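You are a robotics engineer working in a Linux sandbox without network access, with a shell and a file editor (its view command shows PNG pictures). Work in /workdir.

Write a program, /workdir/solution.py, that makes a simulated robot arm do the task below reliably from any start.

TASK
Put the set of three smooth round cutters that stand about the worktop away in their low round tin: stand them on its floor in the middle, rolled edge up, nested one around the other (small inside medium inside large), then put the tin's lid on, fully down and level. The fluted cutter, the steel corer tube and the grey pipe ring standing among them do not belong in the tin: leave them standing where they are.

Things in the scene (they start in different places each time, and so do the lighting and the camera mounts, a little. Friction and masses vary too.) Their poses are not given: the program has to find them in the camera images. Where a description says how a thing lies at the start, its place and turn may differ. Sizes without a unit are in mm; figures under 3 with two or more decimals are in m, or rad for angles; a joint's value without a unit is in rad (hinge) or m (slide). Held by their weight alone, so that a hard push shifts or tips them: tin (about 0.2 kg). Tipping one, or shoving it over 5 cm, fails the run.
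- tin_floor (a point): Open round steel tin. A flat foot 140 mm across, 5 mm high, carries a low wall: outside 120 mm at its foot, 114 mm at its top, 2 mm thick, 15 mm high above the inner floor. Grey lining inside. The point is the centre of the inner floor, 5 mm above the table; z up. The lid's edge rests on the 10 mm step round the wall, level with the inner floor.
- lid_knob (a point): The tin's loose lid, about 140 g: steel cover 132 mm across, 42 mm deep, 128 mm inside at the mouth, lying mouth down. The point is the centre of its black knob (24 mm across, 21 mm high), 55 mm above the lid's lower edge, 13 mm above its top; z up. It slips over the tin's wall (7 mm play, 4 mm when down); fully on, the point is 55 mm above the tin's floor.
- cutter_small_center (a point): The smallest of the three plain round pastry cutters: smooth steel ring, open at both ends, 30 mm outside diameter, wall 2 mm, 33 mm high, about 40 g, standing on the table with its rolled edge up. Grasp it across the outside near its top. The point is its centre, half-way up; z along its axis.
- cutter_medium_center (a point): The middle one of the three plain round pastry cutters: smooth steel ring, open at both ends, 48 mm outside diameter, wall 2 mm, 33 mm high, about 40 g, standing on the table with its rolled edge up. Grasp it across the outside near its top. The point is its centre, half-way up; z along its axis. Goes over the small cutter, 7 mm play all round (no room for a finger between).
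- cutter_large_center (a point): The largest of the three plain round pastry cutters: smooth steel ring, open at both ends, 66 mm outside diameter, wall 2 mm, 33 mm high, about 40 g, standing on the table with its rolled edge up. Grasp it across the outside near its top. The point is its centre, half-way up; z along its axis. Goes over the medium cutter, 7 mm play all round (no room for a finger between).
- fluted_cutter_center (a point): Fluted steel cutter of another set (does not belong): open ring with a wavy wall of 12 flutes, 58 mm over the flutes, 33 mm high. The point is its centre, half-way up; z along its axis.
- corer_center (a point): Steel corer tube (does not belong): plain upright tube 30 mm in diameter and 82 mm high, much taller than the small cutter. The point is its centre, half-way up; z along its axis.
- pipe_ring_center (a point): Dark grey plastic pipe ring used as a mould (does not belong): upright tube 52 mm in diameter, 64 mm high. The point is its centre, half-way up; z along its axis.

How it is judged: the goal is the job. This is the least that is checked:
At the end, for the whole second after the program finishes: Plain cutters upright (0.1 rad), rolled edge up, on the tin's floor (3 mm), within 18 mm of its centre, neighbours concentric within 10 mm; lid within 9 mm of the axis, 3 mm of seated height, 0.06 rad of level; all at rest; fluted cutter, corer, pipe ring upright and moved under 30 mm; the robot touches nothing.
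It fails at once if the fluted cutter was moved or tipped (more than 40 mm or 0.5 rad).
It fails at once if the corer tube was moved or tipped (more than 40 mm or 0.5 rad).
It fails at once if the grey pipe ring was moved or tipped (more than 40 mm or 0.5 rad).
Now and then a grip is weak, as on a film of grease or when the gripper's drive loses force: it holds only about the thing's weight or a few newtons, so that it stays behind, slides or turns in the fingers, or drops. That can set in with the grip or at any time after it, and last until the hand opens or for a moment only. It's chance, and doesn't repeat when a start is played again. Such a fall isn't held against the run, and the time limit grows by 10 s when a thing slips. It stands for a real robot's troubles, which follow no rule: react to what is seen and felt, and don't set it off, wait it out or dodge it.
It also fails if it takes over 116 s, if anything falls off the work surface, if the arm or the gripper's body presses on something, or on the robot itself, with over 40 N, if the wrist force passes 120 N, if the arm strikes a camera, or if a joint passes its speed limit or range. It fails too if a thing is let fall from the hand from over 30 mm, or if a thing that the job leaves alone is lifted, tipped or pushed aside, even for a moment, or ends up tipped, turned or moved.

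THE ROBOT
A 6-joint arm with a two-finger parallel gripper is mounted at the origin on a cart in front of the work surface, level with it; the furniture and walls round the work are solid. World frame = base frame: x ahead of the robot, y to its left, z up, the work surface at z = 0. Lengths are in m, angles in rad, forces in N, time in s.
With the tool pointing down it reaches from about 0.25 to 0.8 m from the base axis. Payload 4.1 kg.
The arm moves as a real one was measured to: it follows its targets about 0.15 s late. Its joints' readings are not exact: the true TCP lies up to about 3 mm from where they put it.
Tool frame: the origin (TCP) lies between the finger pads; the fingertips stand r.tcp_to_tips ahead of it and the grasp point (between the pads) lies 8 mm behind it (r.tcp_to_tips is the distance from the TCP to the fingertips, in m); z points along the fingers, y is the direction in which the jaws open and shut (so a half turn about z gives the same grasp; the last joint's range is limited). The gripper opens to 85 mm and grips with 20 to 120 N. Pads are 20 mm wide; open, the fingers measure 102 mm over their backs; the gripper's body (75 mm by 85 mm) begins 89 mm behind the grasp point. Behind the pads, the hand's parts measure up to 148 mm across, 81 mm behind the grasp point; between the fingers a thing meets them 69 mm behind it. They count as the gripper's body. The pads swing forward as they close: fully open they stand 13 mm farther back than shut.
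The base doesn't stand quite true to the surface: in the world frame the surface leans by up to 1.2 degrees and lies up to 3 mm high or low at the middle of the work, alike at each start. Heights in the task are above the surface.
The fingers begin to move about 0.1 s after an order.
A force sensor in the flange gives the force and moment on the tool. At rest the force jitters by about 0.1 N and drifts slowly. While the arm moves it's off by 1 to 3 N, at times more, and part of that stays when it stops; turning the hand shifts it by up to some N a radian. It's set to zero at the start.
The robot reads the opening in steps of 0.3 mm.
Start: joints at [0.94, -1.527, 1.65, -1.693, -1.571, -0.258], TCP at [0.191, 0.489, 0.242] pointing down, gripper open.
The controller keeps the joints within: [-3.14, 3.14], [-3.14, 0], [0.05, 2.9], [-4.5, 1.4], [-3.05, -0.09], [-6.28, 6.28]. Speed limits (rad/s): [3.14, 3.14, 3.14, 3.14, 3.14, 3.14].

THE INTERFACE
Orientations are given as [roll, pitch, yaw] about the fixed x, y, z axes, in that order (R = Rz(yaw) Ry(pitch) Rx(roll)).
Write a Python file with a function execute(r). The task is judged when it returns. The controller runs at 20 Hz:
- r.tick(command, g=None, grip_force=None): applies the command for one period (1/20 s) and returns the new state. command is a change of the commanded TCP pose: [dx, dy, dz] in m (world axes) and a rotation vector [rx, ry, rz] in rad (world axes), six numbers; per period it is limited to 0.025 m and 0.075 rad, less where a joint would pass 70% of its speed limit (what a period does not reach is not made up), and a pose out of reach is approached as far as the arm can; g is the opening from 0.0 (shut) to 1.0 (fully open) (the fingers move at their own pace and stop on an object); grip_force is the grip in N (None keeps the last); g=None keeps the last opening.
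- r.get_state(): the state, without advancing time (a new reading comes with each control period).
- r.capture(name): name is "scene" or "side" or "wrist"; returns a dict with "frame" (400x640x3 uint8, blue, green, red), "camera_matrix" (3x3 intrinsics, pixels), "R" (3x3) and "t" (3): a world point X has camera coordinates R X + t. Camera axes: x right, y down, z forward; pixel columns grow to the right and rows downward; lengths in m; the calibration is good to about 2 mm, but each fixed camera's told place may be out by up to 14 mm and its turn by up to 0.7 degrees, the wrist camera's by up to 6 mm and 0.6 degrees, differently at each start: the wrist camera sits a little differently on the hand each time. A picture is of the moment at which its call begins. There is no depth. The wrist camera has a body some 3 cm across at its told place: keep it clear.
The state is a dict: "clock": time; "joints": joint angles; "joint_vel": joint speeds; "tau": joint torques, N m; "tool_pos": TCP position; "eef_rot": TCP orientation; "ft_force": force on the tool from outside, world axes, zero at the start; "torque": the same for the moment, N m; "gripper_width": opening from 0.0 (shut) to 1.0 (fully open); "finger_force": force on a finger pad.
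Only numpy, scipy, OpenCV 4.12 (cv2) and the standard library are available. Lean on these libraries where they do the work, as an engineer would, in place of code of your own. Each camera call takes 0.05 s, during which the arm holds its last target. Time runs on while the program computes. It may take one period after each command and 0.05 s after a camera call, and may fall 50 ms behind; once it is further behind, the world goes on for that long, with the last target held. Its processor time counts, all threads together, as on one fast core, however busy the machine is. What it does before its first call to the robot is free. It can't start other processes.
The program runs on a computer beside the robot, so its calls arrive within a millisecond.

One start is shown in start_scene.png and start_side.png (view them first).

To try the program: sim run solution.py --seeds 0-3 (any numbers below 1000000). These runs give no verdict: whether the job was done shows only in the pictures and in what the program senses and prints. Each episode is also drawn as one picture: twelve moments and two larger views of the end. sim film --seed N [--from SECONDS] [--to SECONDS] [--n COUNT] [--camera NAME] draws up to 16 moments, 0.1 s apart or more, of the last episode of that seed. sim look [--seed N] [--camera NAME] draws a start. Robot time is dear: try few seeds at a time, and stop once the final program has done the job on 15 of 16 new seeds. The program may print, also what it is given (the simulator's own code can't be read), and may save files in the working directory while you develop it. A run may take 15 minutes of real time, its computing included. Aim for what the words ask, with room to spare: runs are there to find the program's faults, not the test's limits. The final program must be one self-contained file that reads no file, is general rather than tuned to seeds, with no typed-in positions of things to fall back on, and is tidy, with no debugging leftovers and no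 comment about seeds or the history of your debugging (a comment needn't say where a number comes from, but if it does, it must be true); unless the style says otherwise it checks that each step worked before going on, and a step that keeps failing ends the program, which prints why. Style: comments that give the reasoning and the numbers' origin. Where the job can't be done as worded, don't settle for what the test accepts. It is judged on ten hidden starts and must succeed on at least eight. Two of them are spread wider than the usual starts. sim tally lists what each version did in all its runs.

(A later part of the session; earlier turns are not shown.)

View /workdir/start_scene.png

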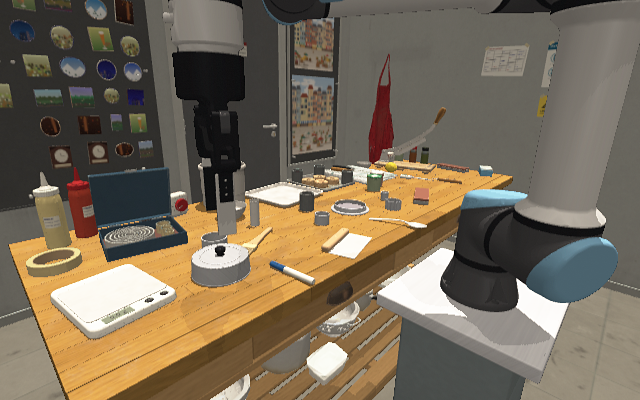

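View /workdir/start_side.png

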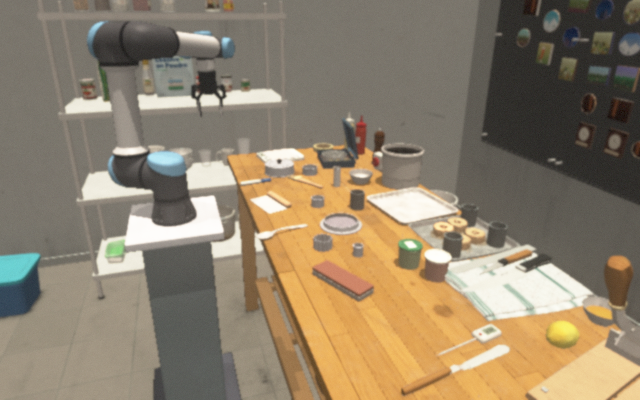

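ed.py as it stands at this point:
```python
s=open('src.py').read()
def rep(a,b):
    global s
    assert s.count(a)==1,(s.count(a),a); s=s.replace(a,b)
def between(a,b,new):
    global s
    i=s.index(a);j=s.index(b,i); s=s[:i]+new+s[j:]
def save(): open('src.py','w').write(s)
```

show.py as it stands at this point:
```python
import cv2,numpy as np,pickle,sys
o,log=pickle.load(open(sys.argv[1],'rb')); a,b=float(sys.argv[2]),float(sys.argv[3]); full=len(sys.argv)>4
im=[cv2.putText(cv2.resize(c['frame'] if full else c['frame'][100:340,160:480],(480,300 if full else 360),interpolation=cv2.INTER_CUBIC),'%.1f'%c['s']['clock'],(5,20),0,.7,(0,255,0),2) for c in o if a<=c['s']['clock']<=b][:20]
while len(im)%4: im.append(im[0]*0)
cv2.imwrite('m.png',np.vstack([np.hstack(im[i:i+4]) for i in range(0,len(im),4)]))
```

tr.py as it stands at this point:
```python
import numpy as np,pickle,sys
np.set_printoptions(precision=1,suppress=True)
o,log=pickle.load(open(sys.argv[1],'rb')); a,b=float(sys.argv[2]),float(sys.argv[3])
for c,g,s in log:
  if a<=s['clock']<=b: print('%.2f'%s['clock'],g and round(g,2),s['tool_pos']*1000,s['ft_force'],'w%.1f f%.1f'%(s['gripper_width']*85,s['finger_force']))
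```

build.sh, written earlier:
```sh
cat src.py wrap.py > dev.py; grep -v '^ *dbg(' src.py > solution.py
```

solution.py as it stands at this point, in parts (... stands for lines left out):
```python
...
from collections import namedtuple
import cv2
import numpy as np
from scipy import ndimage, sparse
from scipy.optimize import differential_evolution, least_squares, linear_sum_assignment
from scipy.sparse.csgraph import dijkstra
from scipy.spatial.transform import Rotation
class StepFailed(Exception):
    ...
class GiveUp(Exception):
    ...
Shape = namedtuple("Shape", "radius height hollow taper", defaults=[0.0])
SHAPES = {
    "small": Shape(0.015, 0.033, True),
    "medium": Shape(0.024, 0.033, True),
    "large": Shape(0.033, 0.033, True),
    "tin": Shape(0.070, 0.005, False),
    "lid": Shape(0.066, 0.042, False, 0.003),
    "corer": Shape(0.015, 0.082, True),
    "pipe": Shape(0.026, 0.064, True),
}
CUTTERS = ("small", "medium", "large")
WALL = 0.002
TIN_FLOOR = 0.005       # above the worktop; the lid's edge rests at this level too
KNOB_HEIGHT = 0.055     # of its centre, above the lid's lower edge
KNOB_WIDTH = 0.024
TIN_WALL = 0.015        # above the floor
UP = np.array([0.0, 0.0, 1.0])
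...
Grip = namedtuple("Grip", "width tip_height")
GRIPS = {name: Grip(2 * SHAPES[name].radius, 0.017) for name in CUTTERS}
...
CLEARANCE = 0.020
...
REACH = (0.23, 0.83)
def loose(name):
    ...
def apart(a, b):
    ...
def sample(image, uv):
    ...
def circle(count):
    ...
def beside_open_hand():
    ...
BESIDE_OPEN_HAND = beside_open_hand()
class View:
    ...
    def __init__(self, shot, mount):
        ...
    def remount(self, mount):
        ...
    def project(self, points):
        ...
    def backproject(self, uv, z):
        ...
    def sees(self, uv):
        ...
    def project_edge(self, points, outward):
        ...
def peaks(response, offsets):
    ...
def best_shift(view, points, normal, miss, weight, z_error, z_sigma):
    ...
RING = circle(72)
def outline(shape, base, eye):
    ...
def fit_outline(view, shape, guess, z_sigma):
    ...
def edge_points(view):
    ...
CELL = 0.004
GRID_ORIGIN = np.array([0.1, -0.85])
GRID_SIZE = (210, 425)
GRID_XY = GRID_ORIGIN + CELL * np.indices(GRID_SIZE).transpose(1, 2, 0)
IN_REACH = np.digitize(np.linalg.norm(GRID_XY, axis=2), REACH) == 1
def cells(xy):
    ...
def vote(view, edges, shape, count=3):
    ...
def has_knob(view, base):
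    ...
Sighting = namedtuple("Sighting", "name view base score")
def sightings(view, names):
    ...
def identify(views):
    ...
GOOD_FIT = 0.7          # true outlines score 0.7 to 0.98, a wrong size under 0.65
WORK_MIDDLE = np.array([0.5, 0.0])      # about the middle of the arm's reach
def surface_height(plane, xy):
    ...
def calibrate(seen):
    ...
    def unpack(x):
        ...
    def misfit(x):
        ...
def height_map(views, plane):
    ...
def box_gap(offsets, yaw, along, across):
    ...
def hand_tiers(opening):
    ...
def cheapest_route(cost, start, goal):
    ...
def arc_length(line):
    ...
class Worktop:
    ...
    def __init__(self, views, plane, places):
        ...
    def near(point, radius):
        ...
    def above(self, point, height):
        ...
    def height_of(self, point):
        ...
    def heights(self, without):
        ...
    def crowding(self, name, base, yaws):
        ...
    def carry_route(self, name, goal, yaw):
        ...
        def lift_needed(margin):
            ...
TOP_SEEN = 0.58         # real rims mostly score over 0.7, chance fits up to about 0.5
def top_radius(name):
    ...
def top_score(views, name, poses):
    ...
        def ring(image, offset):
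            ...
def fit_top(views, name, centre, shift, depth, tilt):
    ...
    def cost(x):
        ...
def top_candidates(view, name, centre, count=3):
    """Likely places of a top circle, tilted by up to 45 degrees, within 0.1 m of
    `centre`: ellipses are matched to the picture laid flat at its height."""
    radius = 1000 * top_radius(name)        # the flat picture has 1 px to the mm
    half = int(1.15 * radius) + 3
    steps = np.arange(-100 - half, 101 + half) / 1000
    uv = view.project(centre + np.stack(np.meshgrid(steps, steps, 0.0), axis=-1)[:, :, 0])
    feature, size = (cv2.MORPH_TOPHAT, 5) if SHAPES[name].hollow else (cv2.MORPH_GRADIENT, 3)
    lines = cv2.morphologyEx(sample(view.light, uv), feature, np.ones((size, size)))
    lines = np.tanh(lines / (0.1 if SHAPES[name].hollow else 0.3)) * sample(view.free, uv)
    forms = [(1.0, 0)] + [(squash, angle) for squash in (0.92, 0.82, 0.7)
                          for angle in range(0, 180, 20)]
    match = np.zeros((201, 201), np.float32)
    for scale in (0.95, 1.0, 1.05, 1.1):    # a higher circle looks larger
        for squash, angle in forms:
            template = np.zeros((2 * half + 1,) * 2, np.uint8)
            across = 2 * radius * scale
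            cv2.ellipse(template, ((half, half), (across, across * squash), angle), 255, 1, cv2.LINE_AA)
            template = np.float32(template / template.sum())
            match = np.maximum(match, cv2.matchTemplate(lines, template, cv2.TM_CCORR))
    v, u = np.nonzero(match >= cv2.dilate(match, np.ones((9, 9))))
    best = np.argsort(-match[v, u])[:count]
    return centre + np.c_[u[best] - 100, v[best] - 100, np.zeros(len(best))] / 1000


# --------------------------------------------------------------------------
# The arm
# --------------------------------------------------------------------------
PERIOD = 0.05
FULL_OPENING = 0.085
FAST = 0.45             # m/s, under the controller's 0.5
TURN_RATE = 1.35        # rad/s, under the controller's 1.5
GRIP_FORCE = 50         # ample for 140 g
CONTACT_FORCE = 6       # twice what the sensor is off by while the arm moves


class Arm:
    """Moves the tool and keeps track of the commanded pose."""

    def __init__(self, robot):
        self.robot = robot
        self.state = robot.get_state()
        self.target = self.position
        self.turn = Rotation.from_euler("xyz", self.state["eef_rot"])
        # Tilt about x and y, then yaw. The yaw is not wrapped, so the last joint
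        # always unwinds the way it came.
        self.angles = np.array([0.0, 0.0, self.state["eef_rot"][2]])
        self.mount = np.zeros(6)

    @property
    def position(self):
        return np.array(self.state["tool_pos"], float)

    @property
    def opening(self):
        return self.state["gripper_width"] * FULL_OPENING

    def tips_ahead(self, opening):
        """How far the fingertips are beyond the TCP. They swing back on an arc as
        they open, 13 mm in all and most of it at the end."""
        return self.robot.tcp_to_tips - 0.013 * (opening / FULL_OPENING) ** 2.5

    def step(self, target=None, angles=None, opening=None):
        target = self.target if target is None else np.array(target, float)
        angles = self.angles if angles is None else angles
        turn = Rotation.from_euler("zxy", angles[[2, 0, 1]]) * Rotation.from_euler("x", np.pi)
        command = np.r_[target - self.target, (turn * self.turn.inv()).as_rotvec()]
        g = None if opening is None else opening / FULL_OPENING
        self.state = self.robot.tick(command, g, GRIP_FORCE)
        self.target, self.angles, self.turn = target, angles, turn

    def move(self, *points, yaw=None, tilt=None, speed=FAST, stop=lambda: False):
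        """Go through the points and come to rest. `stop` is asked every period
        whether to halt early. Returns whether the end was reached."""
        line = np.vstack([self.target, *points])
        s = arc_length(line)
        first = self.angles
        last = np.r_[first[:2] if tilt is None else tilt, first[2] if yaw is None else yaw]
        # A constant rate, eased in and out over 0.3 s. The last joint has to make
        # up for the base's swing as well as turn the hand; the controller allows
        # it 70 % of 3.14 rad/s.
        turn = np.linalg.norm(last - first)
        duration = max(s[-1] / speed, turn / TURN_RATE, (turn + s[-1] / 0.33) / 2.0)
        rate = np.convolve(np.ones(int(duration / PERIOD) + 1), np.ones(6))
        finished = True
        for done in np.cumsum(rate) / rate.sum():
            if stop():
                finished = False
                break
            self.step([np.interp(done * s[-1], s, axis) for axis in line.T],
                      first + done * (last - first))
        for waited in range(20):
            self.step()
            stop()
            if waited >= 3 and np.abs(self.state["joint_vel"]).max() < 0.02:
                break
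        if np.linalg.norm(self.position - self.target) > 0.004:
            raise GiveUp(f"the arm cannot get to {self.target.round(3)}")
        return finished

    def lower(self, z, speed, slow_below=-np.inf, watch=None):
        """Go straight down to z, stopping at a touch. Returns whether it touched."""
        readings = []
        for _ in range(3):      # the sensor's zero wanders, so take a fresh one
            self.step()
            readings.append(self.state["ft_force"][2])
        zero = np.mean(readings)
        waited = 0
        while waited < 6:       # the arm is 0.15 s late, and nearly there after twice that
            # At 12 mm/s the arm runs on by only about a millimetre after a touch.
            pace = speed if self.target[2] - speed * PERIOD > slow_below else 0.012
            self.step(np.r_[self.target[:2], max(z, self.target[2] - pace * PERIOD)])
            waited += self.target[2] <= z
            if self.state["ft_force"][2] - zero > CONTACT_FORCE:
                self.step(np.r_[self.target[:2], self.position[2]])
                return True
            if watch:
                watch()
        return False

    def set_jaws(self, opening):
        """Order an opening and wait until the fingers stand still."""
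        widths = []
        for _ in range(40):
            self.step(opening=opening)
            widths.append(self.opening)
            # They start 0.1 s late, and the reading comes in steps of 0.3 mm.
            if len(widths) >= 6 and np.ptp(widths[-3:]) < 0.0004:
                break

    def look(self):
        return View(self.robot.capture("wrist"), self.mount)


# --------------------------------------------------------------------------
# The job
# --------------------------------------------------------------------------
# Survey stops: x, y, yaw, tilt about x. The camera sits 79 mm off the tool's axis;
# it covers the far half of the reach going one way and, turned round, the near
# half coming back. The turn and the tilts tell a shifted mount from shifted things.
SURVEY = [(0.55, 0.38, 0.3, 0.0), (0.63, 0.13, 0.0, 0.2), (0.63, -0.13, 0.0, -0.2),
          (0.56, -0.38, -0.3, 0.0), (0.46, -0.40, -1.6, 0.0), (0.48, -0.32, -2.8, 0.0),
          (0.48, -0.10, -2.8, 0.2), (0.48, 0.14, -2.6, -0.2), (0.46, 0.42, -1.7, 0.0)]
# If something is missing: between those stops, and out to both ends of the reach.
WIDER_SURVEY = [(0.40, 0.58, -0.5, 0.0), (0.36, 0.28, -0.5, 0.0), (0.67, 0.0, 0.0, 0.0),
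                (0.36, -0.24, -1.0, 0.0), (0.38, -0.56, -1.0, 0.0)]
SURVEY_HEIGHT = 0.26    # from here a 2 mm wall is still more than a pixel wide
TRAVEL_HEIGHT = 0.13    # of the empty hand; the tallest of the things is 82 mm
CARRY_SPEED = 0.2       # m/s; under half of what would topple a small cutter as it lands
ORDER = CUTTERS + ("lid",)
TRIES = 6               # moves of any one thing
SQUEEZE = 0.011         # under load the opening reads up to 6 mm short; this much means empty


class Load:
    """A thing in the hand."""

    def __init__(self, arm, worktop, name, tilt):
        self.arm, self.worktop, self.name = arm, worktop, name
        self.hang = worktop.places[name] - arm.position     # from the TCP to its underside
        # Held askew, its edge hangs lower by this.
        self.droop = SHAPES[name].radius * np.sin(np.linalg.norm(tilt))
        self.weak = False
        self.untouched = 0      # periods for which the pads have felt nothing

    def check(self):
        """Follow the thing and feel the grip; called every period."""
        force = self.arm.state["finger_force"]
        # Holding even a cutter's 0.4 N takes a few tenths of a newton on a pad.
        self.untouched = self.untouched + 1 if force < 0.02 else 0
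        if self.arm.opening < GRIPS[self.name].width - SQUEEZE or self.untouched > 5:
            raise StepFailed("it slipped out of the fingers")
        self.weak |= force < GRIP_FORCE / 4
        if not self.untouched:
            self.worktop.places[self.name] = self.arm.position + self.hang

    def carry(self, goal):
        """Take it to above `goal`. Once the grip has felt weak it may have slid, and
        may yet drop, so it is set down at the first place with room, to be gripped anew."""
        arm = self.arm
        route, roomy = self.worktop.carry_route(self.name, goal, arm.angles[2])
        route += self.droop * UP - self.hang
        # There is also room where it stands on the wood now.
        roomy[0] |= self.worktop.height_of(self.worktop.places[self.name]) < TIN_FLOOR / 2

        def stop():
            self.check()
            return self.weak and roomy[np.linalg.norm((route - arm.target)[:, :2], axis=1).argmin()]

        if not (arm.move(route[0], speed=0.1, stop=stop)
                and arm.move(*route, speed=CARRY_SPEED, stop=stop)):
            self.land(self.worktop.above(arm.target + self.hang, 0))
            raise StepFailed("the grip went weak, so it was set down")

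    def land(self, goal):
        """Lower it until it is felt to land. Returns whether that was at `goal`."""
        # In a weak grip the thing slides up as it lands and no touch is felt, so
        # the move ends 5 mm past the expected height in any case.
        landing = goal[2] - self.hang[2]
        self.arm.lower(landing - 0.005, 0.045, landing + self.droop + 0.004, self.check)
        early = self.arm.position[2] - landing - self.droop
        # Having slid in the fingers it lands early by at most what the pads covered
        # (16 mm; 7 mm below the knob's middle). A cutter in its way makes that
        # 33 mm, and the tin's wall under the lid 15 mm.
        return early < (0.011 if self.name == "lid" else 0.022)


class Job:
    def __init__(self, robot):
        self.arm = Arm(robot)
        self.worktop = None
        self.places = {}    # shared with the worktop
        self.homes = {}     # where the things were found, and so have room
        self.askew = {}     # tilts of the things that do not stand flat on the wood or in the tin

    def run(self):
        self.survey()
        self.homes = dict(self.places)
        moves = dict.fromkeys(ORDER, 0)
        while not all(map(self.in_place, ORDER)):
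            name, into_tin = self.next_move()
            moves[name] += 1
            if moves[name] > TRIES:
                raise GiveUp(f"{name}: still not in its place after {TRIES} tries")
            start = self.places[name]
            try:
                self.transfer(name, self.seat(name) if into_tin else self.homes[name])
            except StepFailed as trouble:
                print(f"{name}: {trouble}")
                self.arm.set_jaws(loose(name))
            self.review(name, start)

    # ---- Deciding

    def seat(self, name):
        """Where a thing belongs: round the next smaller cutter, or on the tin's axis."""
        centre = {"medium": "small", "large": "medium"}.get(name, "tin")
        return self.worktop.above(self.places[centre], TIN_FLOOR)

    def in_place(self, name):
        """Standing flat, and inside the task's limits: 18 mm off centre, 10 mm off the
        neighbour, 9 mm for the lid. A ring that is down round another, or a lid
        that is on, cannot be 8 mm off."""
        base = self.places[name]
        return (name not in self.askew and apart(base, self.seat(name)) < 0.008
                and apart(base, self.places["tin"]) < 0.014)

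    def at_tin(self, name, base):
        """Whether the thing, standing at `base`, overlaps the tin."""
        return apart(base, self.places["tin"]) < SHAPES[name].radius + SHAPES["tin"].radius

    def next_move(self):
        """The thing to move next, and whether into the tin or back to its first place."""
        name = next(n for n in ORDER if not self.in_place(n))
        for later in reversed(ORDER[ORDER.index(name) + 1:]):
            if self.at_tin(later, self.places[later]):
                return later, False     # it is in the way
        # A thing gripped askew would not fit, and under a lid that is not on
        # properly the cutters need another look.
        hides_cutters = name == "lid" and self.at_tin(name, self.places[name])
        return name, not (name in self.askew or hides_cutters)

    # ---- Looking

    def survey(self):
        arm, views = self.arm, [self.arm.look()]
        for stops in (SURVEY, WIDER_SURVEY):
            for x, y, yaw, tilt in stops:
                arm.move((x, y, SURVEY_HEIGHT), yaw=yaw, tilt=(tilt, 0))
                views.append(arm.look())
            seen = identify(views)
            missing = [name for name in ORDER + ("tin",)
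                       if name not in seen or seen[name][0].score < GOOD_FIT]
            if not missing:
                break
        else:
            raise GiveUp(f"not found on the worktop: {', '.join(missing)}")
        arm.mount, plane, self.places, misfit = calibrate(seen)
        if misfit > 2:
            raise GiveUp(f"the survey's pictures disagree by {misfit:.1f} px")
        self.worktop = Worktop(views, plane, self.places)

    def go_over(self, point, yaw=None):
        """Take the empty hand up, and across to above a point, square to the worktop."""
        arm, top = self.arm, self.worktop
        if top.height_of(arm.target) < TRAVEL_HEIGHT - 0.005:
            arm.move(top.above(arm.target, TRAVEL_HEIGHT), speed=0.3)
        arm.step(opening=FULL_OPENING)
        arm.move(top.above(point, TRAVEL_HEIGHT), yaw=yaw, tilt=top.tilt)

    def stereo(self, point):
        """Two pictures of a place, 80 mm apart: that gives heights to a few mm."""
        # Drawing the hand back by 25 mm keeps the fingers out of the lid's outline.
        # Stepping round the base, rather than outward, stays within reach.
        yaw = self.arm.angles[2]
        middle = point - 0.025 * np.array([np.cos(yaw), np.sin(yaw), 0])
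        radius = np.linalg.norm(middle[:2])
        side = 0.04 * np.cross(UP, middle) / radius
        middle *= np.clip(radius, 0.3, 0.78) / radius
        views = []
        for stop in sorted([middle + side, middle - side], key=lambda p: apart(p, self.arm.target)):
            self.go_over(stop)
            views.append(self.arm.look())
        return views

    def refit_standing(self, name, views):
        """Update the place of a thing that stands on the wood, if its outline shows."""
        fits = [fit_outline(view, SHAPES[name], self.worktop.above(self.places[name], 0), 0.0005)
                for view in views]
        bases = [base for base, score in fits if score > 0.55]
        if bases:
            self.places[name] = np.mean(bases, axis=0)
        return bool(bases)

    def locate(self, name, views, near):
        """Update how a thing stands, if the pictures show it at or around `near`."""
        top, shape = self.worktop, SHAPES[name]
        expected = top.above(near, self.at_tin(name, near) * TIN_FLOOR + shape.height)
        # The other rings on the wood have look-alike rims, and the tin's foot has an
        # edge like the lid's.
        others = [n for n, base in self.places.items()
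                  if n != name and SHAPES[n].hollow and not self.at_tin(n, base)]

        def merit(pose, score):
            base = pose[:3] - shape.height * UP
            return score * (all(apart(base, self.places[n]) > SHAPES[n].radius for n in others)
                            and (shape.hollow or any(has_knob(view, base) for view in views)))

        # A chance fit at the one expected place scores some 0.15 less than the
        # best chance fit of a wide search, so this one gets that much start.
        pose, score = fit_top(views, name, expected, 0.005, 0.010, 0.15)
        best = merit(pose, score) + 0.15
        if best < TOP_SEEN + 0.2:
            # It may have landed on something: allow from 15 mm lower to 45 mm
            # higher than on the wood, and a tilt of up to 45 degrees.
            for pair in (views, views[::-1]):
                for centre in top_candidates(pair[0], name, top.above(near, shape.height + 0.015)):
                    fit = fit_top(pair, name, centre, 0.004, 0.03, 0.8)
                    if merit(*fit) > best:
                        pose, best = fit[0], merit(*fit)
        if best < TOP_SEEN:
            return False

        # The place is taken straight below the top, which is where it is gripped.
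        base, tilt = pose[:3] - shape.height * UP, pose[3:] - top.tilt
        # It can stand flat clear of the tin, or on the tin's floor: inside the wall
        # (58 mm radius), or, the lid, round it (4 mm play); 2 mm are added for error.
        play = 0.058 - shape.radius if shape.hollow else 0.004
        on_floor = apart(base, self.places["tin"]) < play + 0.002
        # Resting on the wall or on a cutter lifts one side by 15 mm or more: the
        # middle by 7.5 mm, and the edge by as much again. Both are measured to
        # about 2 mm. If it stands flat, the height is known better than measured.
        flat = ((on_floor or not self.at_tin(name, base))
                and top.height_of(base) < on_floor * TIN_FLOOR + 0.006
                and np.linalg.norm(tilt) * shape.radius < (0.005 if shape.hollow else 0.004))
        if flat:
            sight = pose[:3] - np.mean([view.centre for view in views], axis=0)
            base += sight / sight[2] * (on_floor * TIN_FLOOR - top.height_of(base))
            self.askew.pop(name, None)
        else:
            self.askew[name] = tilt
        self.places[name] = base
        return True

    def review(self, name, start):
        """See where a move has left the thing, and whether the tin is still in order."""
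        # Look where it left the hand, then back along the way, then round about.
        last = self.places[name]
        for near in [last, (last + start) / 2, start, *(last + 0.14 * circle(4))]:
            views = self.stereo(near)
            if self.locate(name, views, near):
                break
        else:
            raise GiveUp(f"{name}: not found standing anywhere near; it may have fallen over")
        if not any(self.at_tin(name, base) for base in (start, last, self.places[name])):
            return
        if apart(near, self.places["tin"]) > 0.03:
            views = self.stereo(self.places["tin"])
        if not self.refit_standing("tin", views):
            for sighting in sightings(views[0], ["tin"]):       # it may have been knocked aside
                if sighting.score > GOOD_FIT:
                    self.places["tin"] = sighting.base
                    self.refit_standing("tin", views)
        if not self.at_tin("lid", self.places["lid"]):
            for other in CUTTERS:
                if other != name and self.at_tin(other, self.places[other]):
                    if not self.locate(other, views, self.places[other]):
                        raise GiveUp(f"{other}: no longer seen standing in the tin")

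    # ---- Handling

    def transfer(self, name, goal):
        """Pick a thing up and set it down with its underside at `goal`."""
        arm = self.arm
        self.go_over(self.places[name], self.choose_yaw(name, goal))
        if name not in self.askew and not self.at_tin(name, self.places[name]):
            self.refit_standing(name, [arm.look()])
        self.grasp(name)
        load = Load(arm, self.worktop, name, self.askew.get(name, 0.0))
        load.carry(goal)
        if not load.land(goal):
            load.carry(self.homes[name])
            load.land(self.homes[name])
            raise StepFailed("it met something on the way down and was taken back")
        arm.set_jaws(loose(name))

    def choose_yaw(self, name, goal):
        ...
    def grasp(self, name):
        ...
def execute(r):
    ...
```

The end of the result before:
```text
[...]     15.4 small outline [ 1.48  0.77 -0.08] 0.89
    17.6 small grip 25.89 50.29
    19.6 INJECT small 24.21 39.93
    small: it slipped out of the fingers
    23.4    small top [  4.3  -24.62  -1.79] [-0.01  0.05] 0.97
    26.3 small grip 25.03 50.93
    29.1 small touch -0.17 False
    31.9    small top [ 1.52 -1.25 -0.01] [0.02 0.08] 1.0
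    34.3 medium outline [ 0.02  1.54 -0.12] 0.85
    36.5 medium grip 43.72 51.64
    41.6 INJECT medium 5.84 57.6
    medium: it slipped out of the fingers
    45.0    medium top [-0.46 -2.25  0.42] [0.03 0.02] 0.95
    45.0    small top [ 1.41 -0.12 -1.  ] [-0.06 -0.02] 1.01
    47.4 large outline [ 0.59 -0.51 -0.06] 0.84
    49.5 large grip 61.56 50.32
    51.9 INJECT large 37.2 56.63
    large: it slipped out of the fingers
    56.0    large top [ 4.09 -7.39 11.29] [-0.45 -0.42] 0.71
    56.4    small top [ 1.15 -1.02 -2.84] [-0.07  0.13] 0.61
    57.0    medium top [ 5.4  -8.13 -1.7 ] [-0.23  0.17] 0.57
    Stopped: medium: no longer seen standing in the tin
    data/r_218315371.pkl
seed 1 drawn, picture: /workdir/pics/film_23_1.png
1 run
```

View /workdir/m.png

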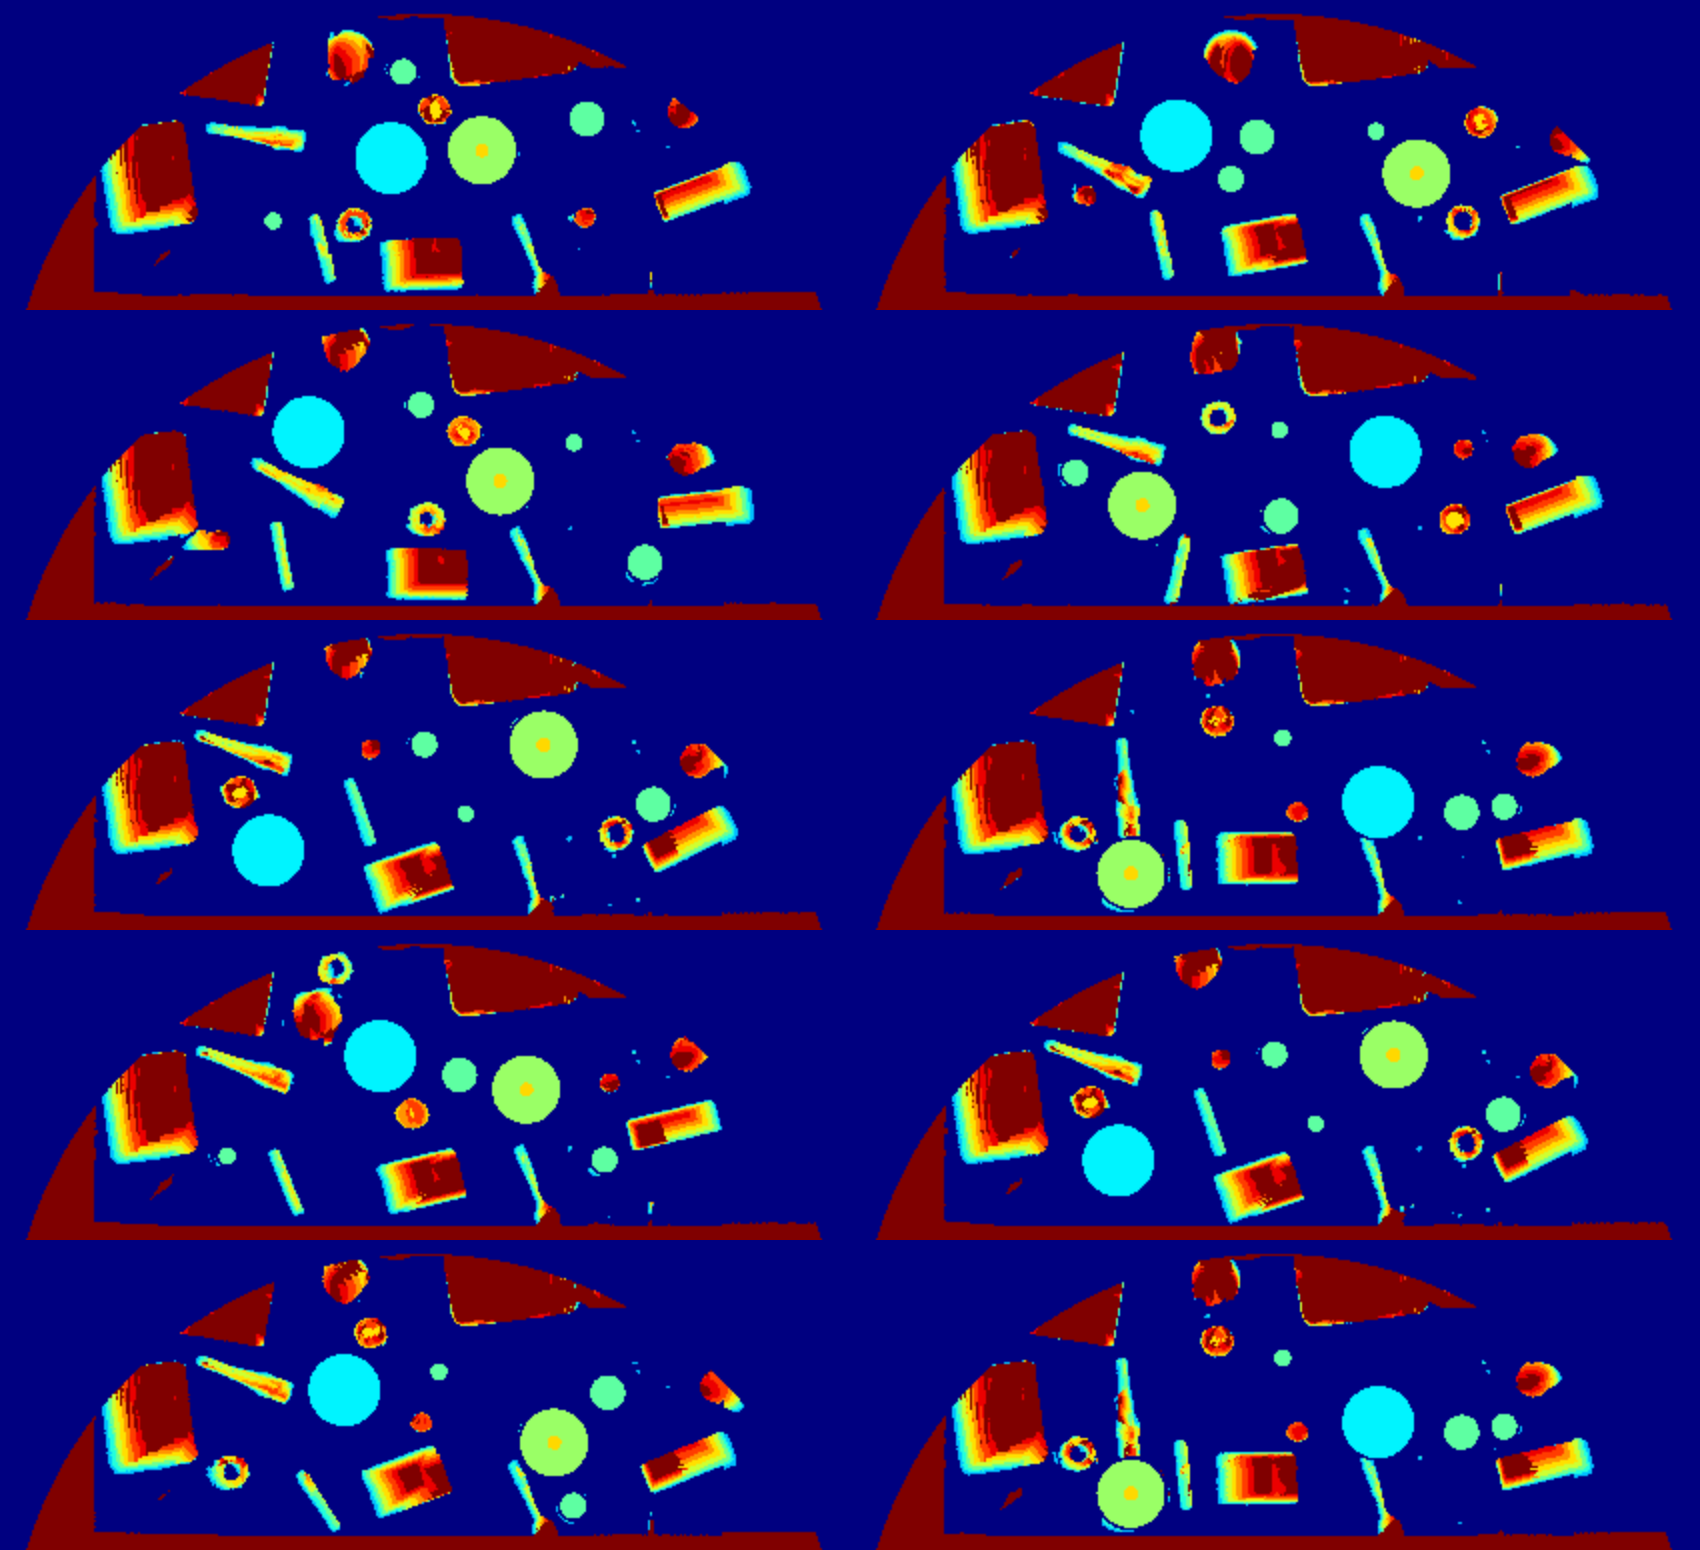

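```bash
cd /workdir; python3 - <<'E'
from ed import *
between('''        if not self.at_tin("lid", self.places["lid"]):''',"    # ---- Handling",'''        there = [n for n in ORDER if self.at_tin(n, self.places[n])]
        if any(n == "lid" or n in self.askew for n in there):
            return      # it hides the cutters; they are looked at if it is taken off
        for other in there:
            if other != name and not self.locate(other, views, self.places[other]):
                raise GiveUp(f"{other}: no longer seen standing in the tin")

''')
save()
E
sh build.sh
(cat dev.py; echo "PLAN=dict(large=.04,lid=.045)"; cat inj.py) > dev2.py; sim run dev2.py --seeds 1,4 | grep -v -e cand -e "tin outline"
```

```text
seed 1: ran (89.4 s, 2.4 s of it while the program computed)
  peaks (forces smoothed over 0.04 s; joint_speed as a share of its limit): {'wrist_N': 22.69, 'joint_speed': 0.52}
  printed:
    12.6 survey [ 3.21 -5.01 -1.14  3.3  -5.26 14.94] [ 1.48 -9.57  8.26] 0.37 small(0.62 -0.01 n6 0.93) medium(0.53 0.40 n5 0.95) large(0.45 -0.01 n5 0.94) tin(0.57 -0.22 n6 0.96) lid(0.47 0.26 n6 0.97) corer(0.58 -0.38 n3 0.86) pipe(0.44 -0.36 n4 0.86)
    15.4 small outline [ 1.49  0.75 -0.08] 0.89
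    17.6 small grip 25.89 50.29
    21.5 small touch -0.11 False
    24.3    small top [ 1.5  -0.74  0.32] [0.1  0.06] 0.97
    26.6 medium outline [ 0.24  1.49 -0.11] 0.86
    28.8 medium grip 44.01 51.2
    35.6 medium touch -0.67 False
    38.5    medium top [0.75 0.99 0.14] [-0.02 -0.02] 0.96
    38.5    small top [-0.87  1.57  0.19] [-0.02 -0.07] 1.06
    40.7 large outline [ 0.59 -0.5  -0.06] 0.84
    42.8 large grip 61.56 50.31
    45.2 INJECT large 38.56 56.51
    large: it slipped out of the fingers
    49.2    large top [ 4.52 -5.41 11.87] [-0.47 -0.41] 0.69
    52.8 large grip 62.13 53.53
    59.2 large touch -5.89 False
    62.5    large top [ 10.17 -14.04  -2.25] [-0.03  0.07] 1.0
    64.6    small top [ 1.19 -4.8  -0.43] [0.02 0.08] 1.14
    64.7    medium top [ 0.82 -4.46 -7.08] [-0.01  0.08] 0.84
    66.0 large outline [-1.6   1.34 -0.13] 0.85
    68.2 large grip 62.99 49.82
    73.3 large touch -1.37 False
    76.2    large top [ 0.35 -1.33 -0.84] [-0.04  0.02] 1.06
    76.2    small top [-1.16  0.43 -0.4 ] [-0.07  0.02] 1.14
    76.2    medium top [-1.19 -0.59 -2.13] [0.   0.03] 1.15
    77.8 lid outline [-0.38 -1.23 -0.24] 0.9
    79.9 lid grip 18.12 50.82
    84.2 INJECT lid 42.58 57.76
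    lid: it slipped out of the fingers
    88.0    lid top [  3.42 -25.58  -2.72] [-0.02  0.03] 0.94
    Done: the cutters are nested in the tin and the lid is on.
    data/r_218605340.pkl
seed 4: ran (55.97 s, 1.92 s of it while the program computed)
  peaks (forces smoothed over 0.04 s; joint_speed as a share of its limit): {'wrist_N': 15.01, 'joint_speed': 0.47}
  printed:
    12.6 survey [-0.93  0.3  -4.36  1.77 -4.61 13.8 ] [  1.21 -19.83   7.36] 0.36 small(0.42 0.30 n5 0.94) medium(0.71 0.04 n4 0.89) large(0.62 -0.33 n6 0.93) tin(0.54 0.07 n5 0.97) lid(0.56 -0.12 n5 0.98) corer(0.42 -0.32 n4 0.96) pipe(0.64 -0.02 n5 0.85)
    14.2 small outline [ 0.26 -0.15 -0.08] 0.89
    16.4 small grip 26.18 49.99
    20.6 small touch -0.17 False
    23.4    small top [ 0.04 -0.49 -2.41] [0.14 0.03] 0.99
    25.1 medium outline [ 0.04  0.3  -0.15] 0.87
    27.2 medium grip 44.01 51.85
    31.4 medium touch -0.47 False
    34.2    medium top [ 0.61 -0.34 -0.85] [0.08 0.03] 0.97
    34.2    small top [-0.18  0.82 -2.  ] [ 0.03 -0.03] 1.07
    35.9 large outline [ 0.28 -0.07 -0.27] 0.83
    38.0 large grip 61.84 54.13
    41.5 INJECT large 32.42 56.99
    large: it slipped out of the fingers
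    45.7    large top [ 7.59 16.24  0.97] [-0.01  0.04] 0.91
    45.7    small top [-0.44  0.27 -0.68] [-0.09 -0.01] 1.02
    45.7    medium top [-1.62  2.34 -1.45] [0.01 0.03] 1.12
    46.9 lid outline [-0.52 -1.23 -0.64] 0.85
    49.0 lid grip 18.12 50.88
    50.9 INJECT lid 42.7 57.83
    lid: it slipped out of the fingers
    54.7    lid top [ 6.87 21.84  0.15] [-0.03  0.01] 0.93
    Done: the cutters are nested in the tin and the lid is on.
    data/r_218522711.pkl
seed 1 drawn, picture: /workdir/pics/film_25_1.png
seed 4 drawn, picture: /workdir/pics/film_25_4.png
2 run
```

```bash
cd /workdir; python3 - <<'E'
from ed import *
between("        self.hang = worktop.places[name]","        self.weak = False",'''        # From the TCP to its underside, which in a thing held askew lies off to one
        # side, and has an edge that droops.
        self.hang = worktop.places[name] - arm.position
        self.hang -= SHAPES[name].height * np.cross(np.r_[tilt, 0], UP)
        self.droop = SHAPES[name].radius * np.sin(np.linalg.norm(tilt))
''')
rep("self.askew.get(name, 0.0)","self.askew.get(name, np.zeros(2))")
save()
E
sh build.sh
(cat dev.py; echo "PLAN=dict(large=.095,lid=.085)"; cat inj.py) > dev2.py; sim run dev2.py --seeds 4,5 | grep -v -e cand
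```

```text
seed 4: stopped at 116.01 s: out of time (116.01 s, 2.2 s of it while the program computed)
  peaks (forces smoothed over 0.04 s; joint_speed as a share of its limit): {'wrist_N': 16.35, 'joint_speed': 0.47}
  printed:
    12.5 survey [-0.93  0.3  -4.36  1.77 -4.61 13.8 ] [  1.21 -19.83   7.36] 0.36 small(0.42 0.30 n5 0.94) medium(0.71 0.04 n4 0.89) large(0.62 -0.33 n6 0.93) tin(0.54 0.07 n5 0.97) lid(0.56 -0.12 n5 0.98) corer(0.42 -0.32 n4 0.96) pipe(0.64 -0.02 n5 0.85)
    14.1 small outline [ 0.26 -0.15 -0.08] 0.89
    16.3 small grip 26.18 49.98
    20.5 small touch -0.17 False
    23.4    small top [ 0.17 -0.63 -1.72] [0.12 0.05] 0.99
    23.4 tin outline [-0.08 -0.42 -0.9 ] 0.85 [-0.24  0.05 -1.45] 0.76
    25.0 medium outline [ 0.05  0.3  -0.15] 0.87
    27.1 medium grip 44.01 51.86
    31.3 medium touch -0.46 False
    34.1    medium top [ 0.47 -0.43 -0.44] [0.05 0.  ] 0.97
    34.1 tin outline [-0.57 -0.01  0.11] 0.81 [-0.58  0.47 -0.39] 0.73
    34.1    small top [-0.33  0.9  -2.2 ] [-0.02 -0.07] 1.07
    35.8 large outline [ 0.27 -0.08 -0.25] 0.83
    38.0 large grip 61.84 54.12
    41.1 INJECT large 90.83 44.94
    large: it slipped out of the fingers
    45.0    large top [ -8.98 -11.61   5.64] [ 0.3  -0.32] 0.93
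    46.7 tin outline [-0.05 -0.35  0.31] 0.78 [-0.13 -0.11 -0.16] 0.67
    51.3 large grip 61.84 52.05
    56.4 large touch -4.65 False
    59.1    large top [ 1.94 -3.75 -3.38] [-0.02 -0.01] 1.15
    61.5 tin outline [ 1.18  0.39 -0.06] 0.78 [1.25 0.7  0.2 ] 0.8
    61.5    small top [1.45 1.06 0.06] [ 0.04 -0.09] 1.13
    61.6    medium top [5.29 4.18 1.61] [ 0.02 -0.08] 1.11
    63.2 large outline [-1.1  -0.35 -0.29] 0.8
    65.4 large grip 61.27 54.54
    71.1 large touch 0.27 False
    74.0    large top [ 1.22 -0.71 -1.89] [-0.03  0.02] 1.05
    74.0 tin outline [0.13 0.13 0.2 ] 0.82 [ 0.06 -0.2  -0.11] 0.8
    74.0    small top [-0.32  0.39 -0.17] [ 0.02 -0.13] 1.13
    74.0    medium top [ 0.23 -0.4  -1.95] [-0.01 -0.02] 1.12
    74.9 lid outline [ 1.23  0.61 -0.81] 0.85
    77.0 lid grip 18.12 50.94
    78.7 INJECT lid 81.66 56.34
    lid: it slipped out of the fingers
    82.4    lid top [15.93 40.97  4.66] [ 0.19 -0.04] 0.87
    84.1 tin outline [-0.24 -0.83  0.96] 0.46 [ 0.01 -0.16  0.87] 0.56
    87.2 lid grip 18.12 51.11
    92.2 lid touch -14.68 False
    95.0    lid top [-1.1  -6.32 -3.99] [-0.16  0.06] 1.03
    97.0 tin outline [-0.27  0.33 -1.27] 0.73 [ 0.    0.61 -0.74] 0.81
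    97.0    small top [-0.22  0.07 -0.75] [0.07 0.12] 1.01
    97.0    medium top [ 0.12  0.95 -2.  ] [-0.09 -0.04] 1.03
    97.0    large top [-0.27  0.79  0.12] [0.01 0.01] 1.07
    100.2 lid grip 18.41 51.17
    104.3 lid touch -15.09 False
    107.1    lid top [ 1.37  2.59 -1.47] [ 0.02 -0.02] 1.13
    107.9 lid outline [-0.08  0.87 -0.79] 0.85
    110.0 lid grip 18.12 50.81
    114.3 lid touch -0.76 False
    data/r_218980571.pkl
seed 5: ran (59.58 s, 4.62 s of it while the program computed)
  peaks (forces smoothed over 0.04 s; joint_speed as a share of its limit): {'wrist_N': 16.6, 'joint_speed': 0.51}
  printed:
    12.5 survey [-2.51  4.78 -2.46  0.17 -4.88 22.87] [  2.49 -12.69  10.96] 0.38 small(0.60 -0.20 n5 0.88) medium(0.50 0.09 n7 0.92) large(0.58 0.03 n7 0.92) tin(0.59 0.20 n4 0.96) lid(0.51 -0.29 n6 0.96) corer(0.47 0.37 n4 0.90) pipe(0.61 -0.41 n3 0.91)
    15.5 small outline [ 0.27  0.08 -0.09] 0.77
    17.7 small grip 25.31 51.15
    22.8 small touch -1.07 False
    25.7    small top [ 1.43 -0.5  -0.95] [-0.14  0.14] 0.92
    25.7 tin outline [ 0.09  0.28 -1.55] 0.64 [ 0.57 -0.36 -1.62] 0.69
    26.6 medium outline [-0.49 -0.21 -0.05] 0.87
    28.8 medium grip 44.3 49.48
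    32.8 medium touch -0.93 False
    35.7    medium top [ 1.5  -0.76 -2.85] [-0.06  0.05] 0.99
    35.7 tin outline [ 0.   -0.3   0.01] 0.67 [-0.3   0.42 -0.14] 0.68
    35.7    small top [-0.58 -0.27 -3.66] [-0.07  0.  ] 1.15
    36.8 large outline [-0.05  0.1  -0.11] 0.9
    38.9 large grip 62.13 52.07
    40.3 INJECT large 93.81 36.7
    large: it slipped out of the fingers
    44.2    large top [-5.82 88.57 -2.46] [-0.2   0.41] 0.44
    46.3    large top [12.04 90.04 27.94] [ 0.59 -0.58] 0.37
    48.4    large top [-1.85  1.75 -5.85] [-0.02  0.09] 0.31
    50.9    large top [ 32.4  -46.6   22.79] [0.45 0.62] 0.4
    53.3    large top [  0.5  -66.27   0.06] [-0.27 -0.58] 0.42
    55.8    large top [-2.18  3.39 -1.71] [-0.16 -0.  ] 0.33
    58.2    large top [ 5.89 -3.05  7.33] [-0.15  0.09] 0.35
    Stopped: large: not found standing anywhere near; it may have fallen over
    data/r_218811015.pkl
seed 4 drawn, picture: /workdir/pics/film_27_4.png
seed 5 drawn, picture: /workdir/pics/film_27_5.png
2 run
```

```bash
cd /workdir; python3 show.py data/r_218811015.pkl 42 46.5 full; cp m.png m1.png; python3 show.py data/r_218980571.pkl 81 108 full; python3 -c "
import cv2,numpy as np
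cv2.imwrite('m.png',np.vstack([cv2.imread('m1.png'),cv2.imread('m.png')]))"; python3 tr.py data/r_218980571.pkl 91 92.6 | awk 'NR%2==0'
```

View /workdir/m.png

```text
91.08 None [ 555.6 -124.1   68.9] [ 0.3 -0.1 -0.9] w18.1 f50.7
91.18 None [ 555.6 -124.1   67.7] [ 0.6 -0.1 -0.3] w18.1 f50.7
91.28 None [ 555.7 -124.1   66.6] [ 0.9  0.4 -0.3] w18.1 f50.8
91.38 None [ 555.7 -124.1   65.4] [1.1 0.1 0.7] w18.1 f50.8
91.48 None [ 555.7 -124.2   64.3] [ 1.4 -0.2  1.4] w18.1 f50.9
91.58 None [ 555.8 -124.2   63.1] [1.2 0.6 2. ] w18.1 f50.9
91.68 None [ 555.8 -124.2   62. ] [1.2 0.2 2.1] w18.1 f51.0
91.78 None [ 555.8 -124.2   60.8] [1.  0.3 2.3] w18.1 f51.0
91.88 None [ 555.9 -124.2   59.6] [1.  0.5 3.1] w18.1 f51.0
91.98 None [ 555.9 -124.2   58.4] [1.2 1.1 2.8] w18.1 f51.0
92.08 None [ 555.9 -124.2   57.3] [1.2 0.8 3.3] w18.1 f51.1
92.18 None [ 556.1 -124.3   56.3] [-0.9  1.2 14.2] w18.1 f52.0
92.28 0.56 [ 556.3 -124.4   56.3] [ 0.3  0.6 11.3] w18.1 f51.7
92.38 0.56 [ 555.9 -124.3   56.3] [ 1.1 -0.1  0.1] w24.2 f0.0
92.48 0.56 [ 555.7 -124.2   56.3] [ 0.5 -0.6  0.5] w39.1 f0.0
92.58 0.56 [ 555.7 -124.1   56.3] [ 0.5 -0.7  0.5] w48.0 f0.0
```

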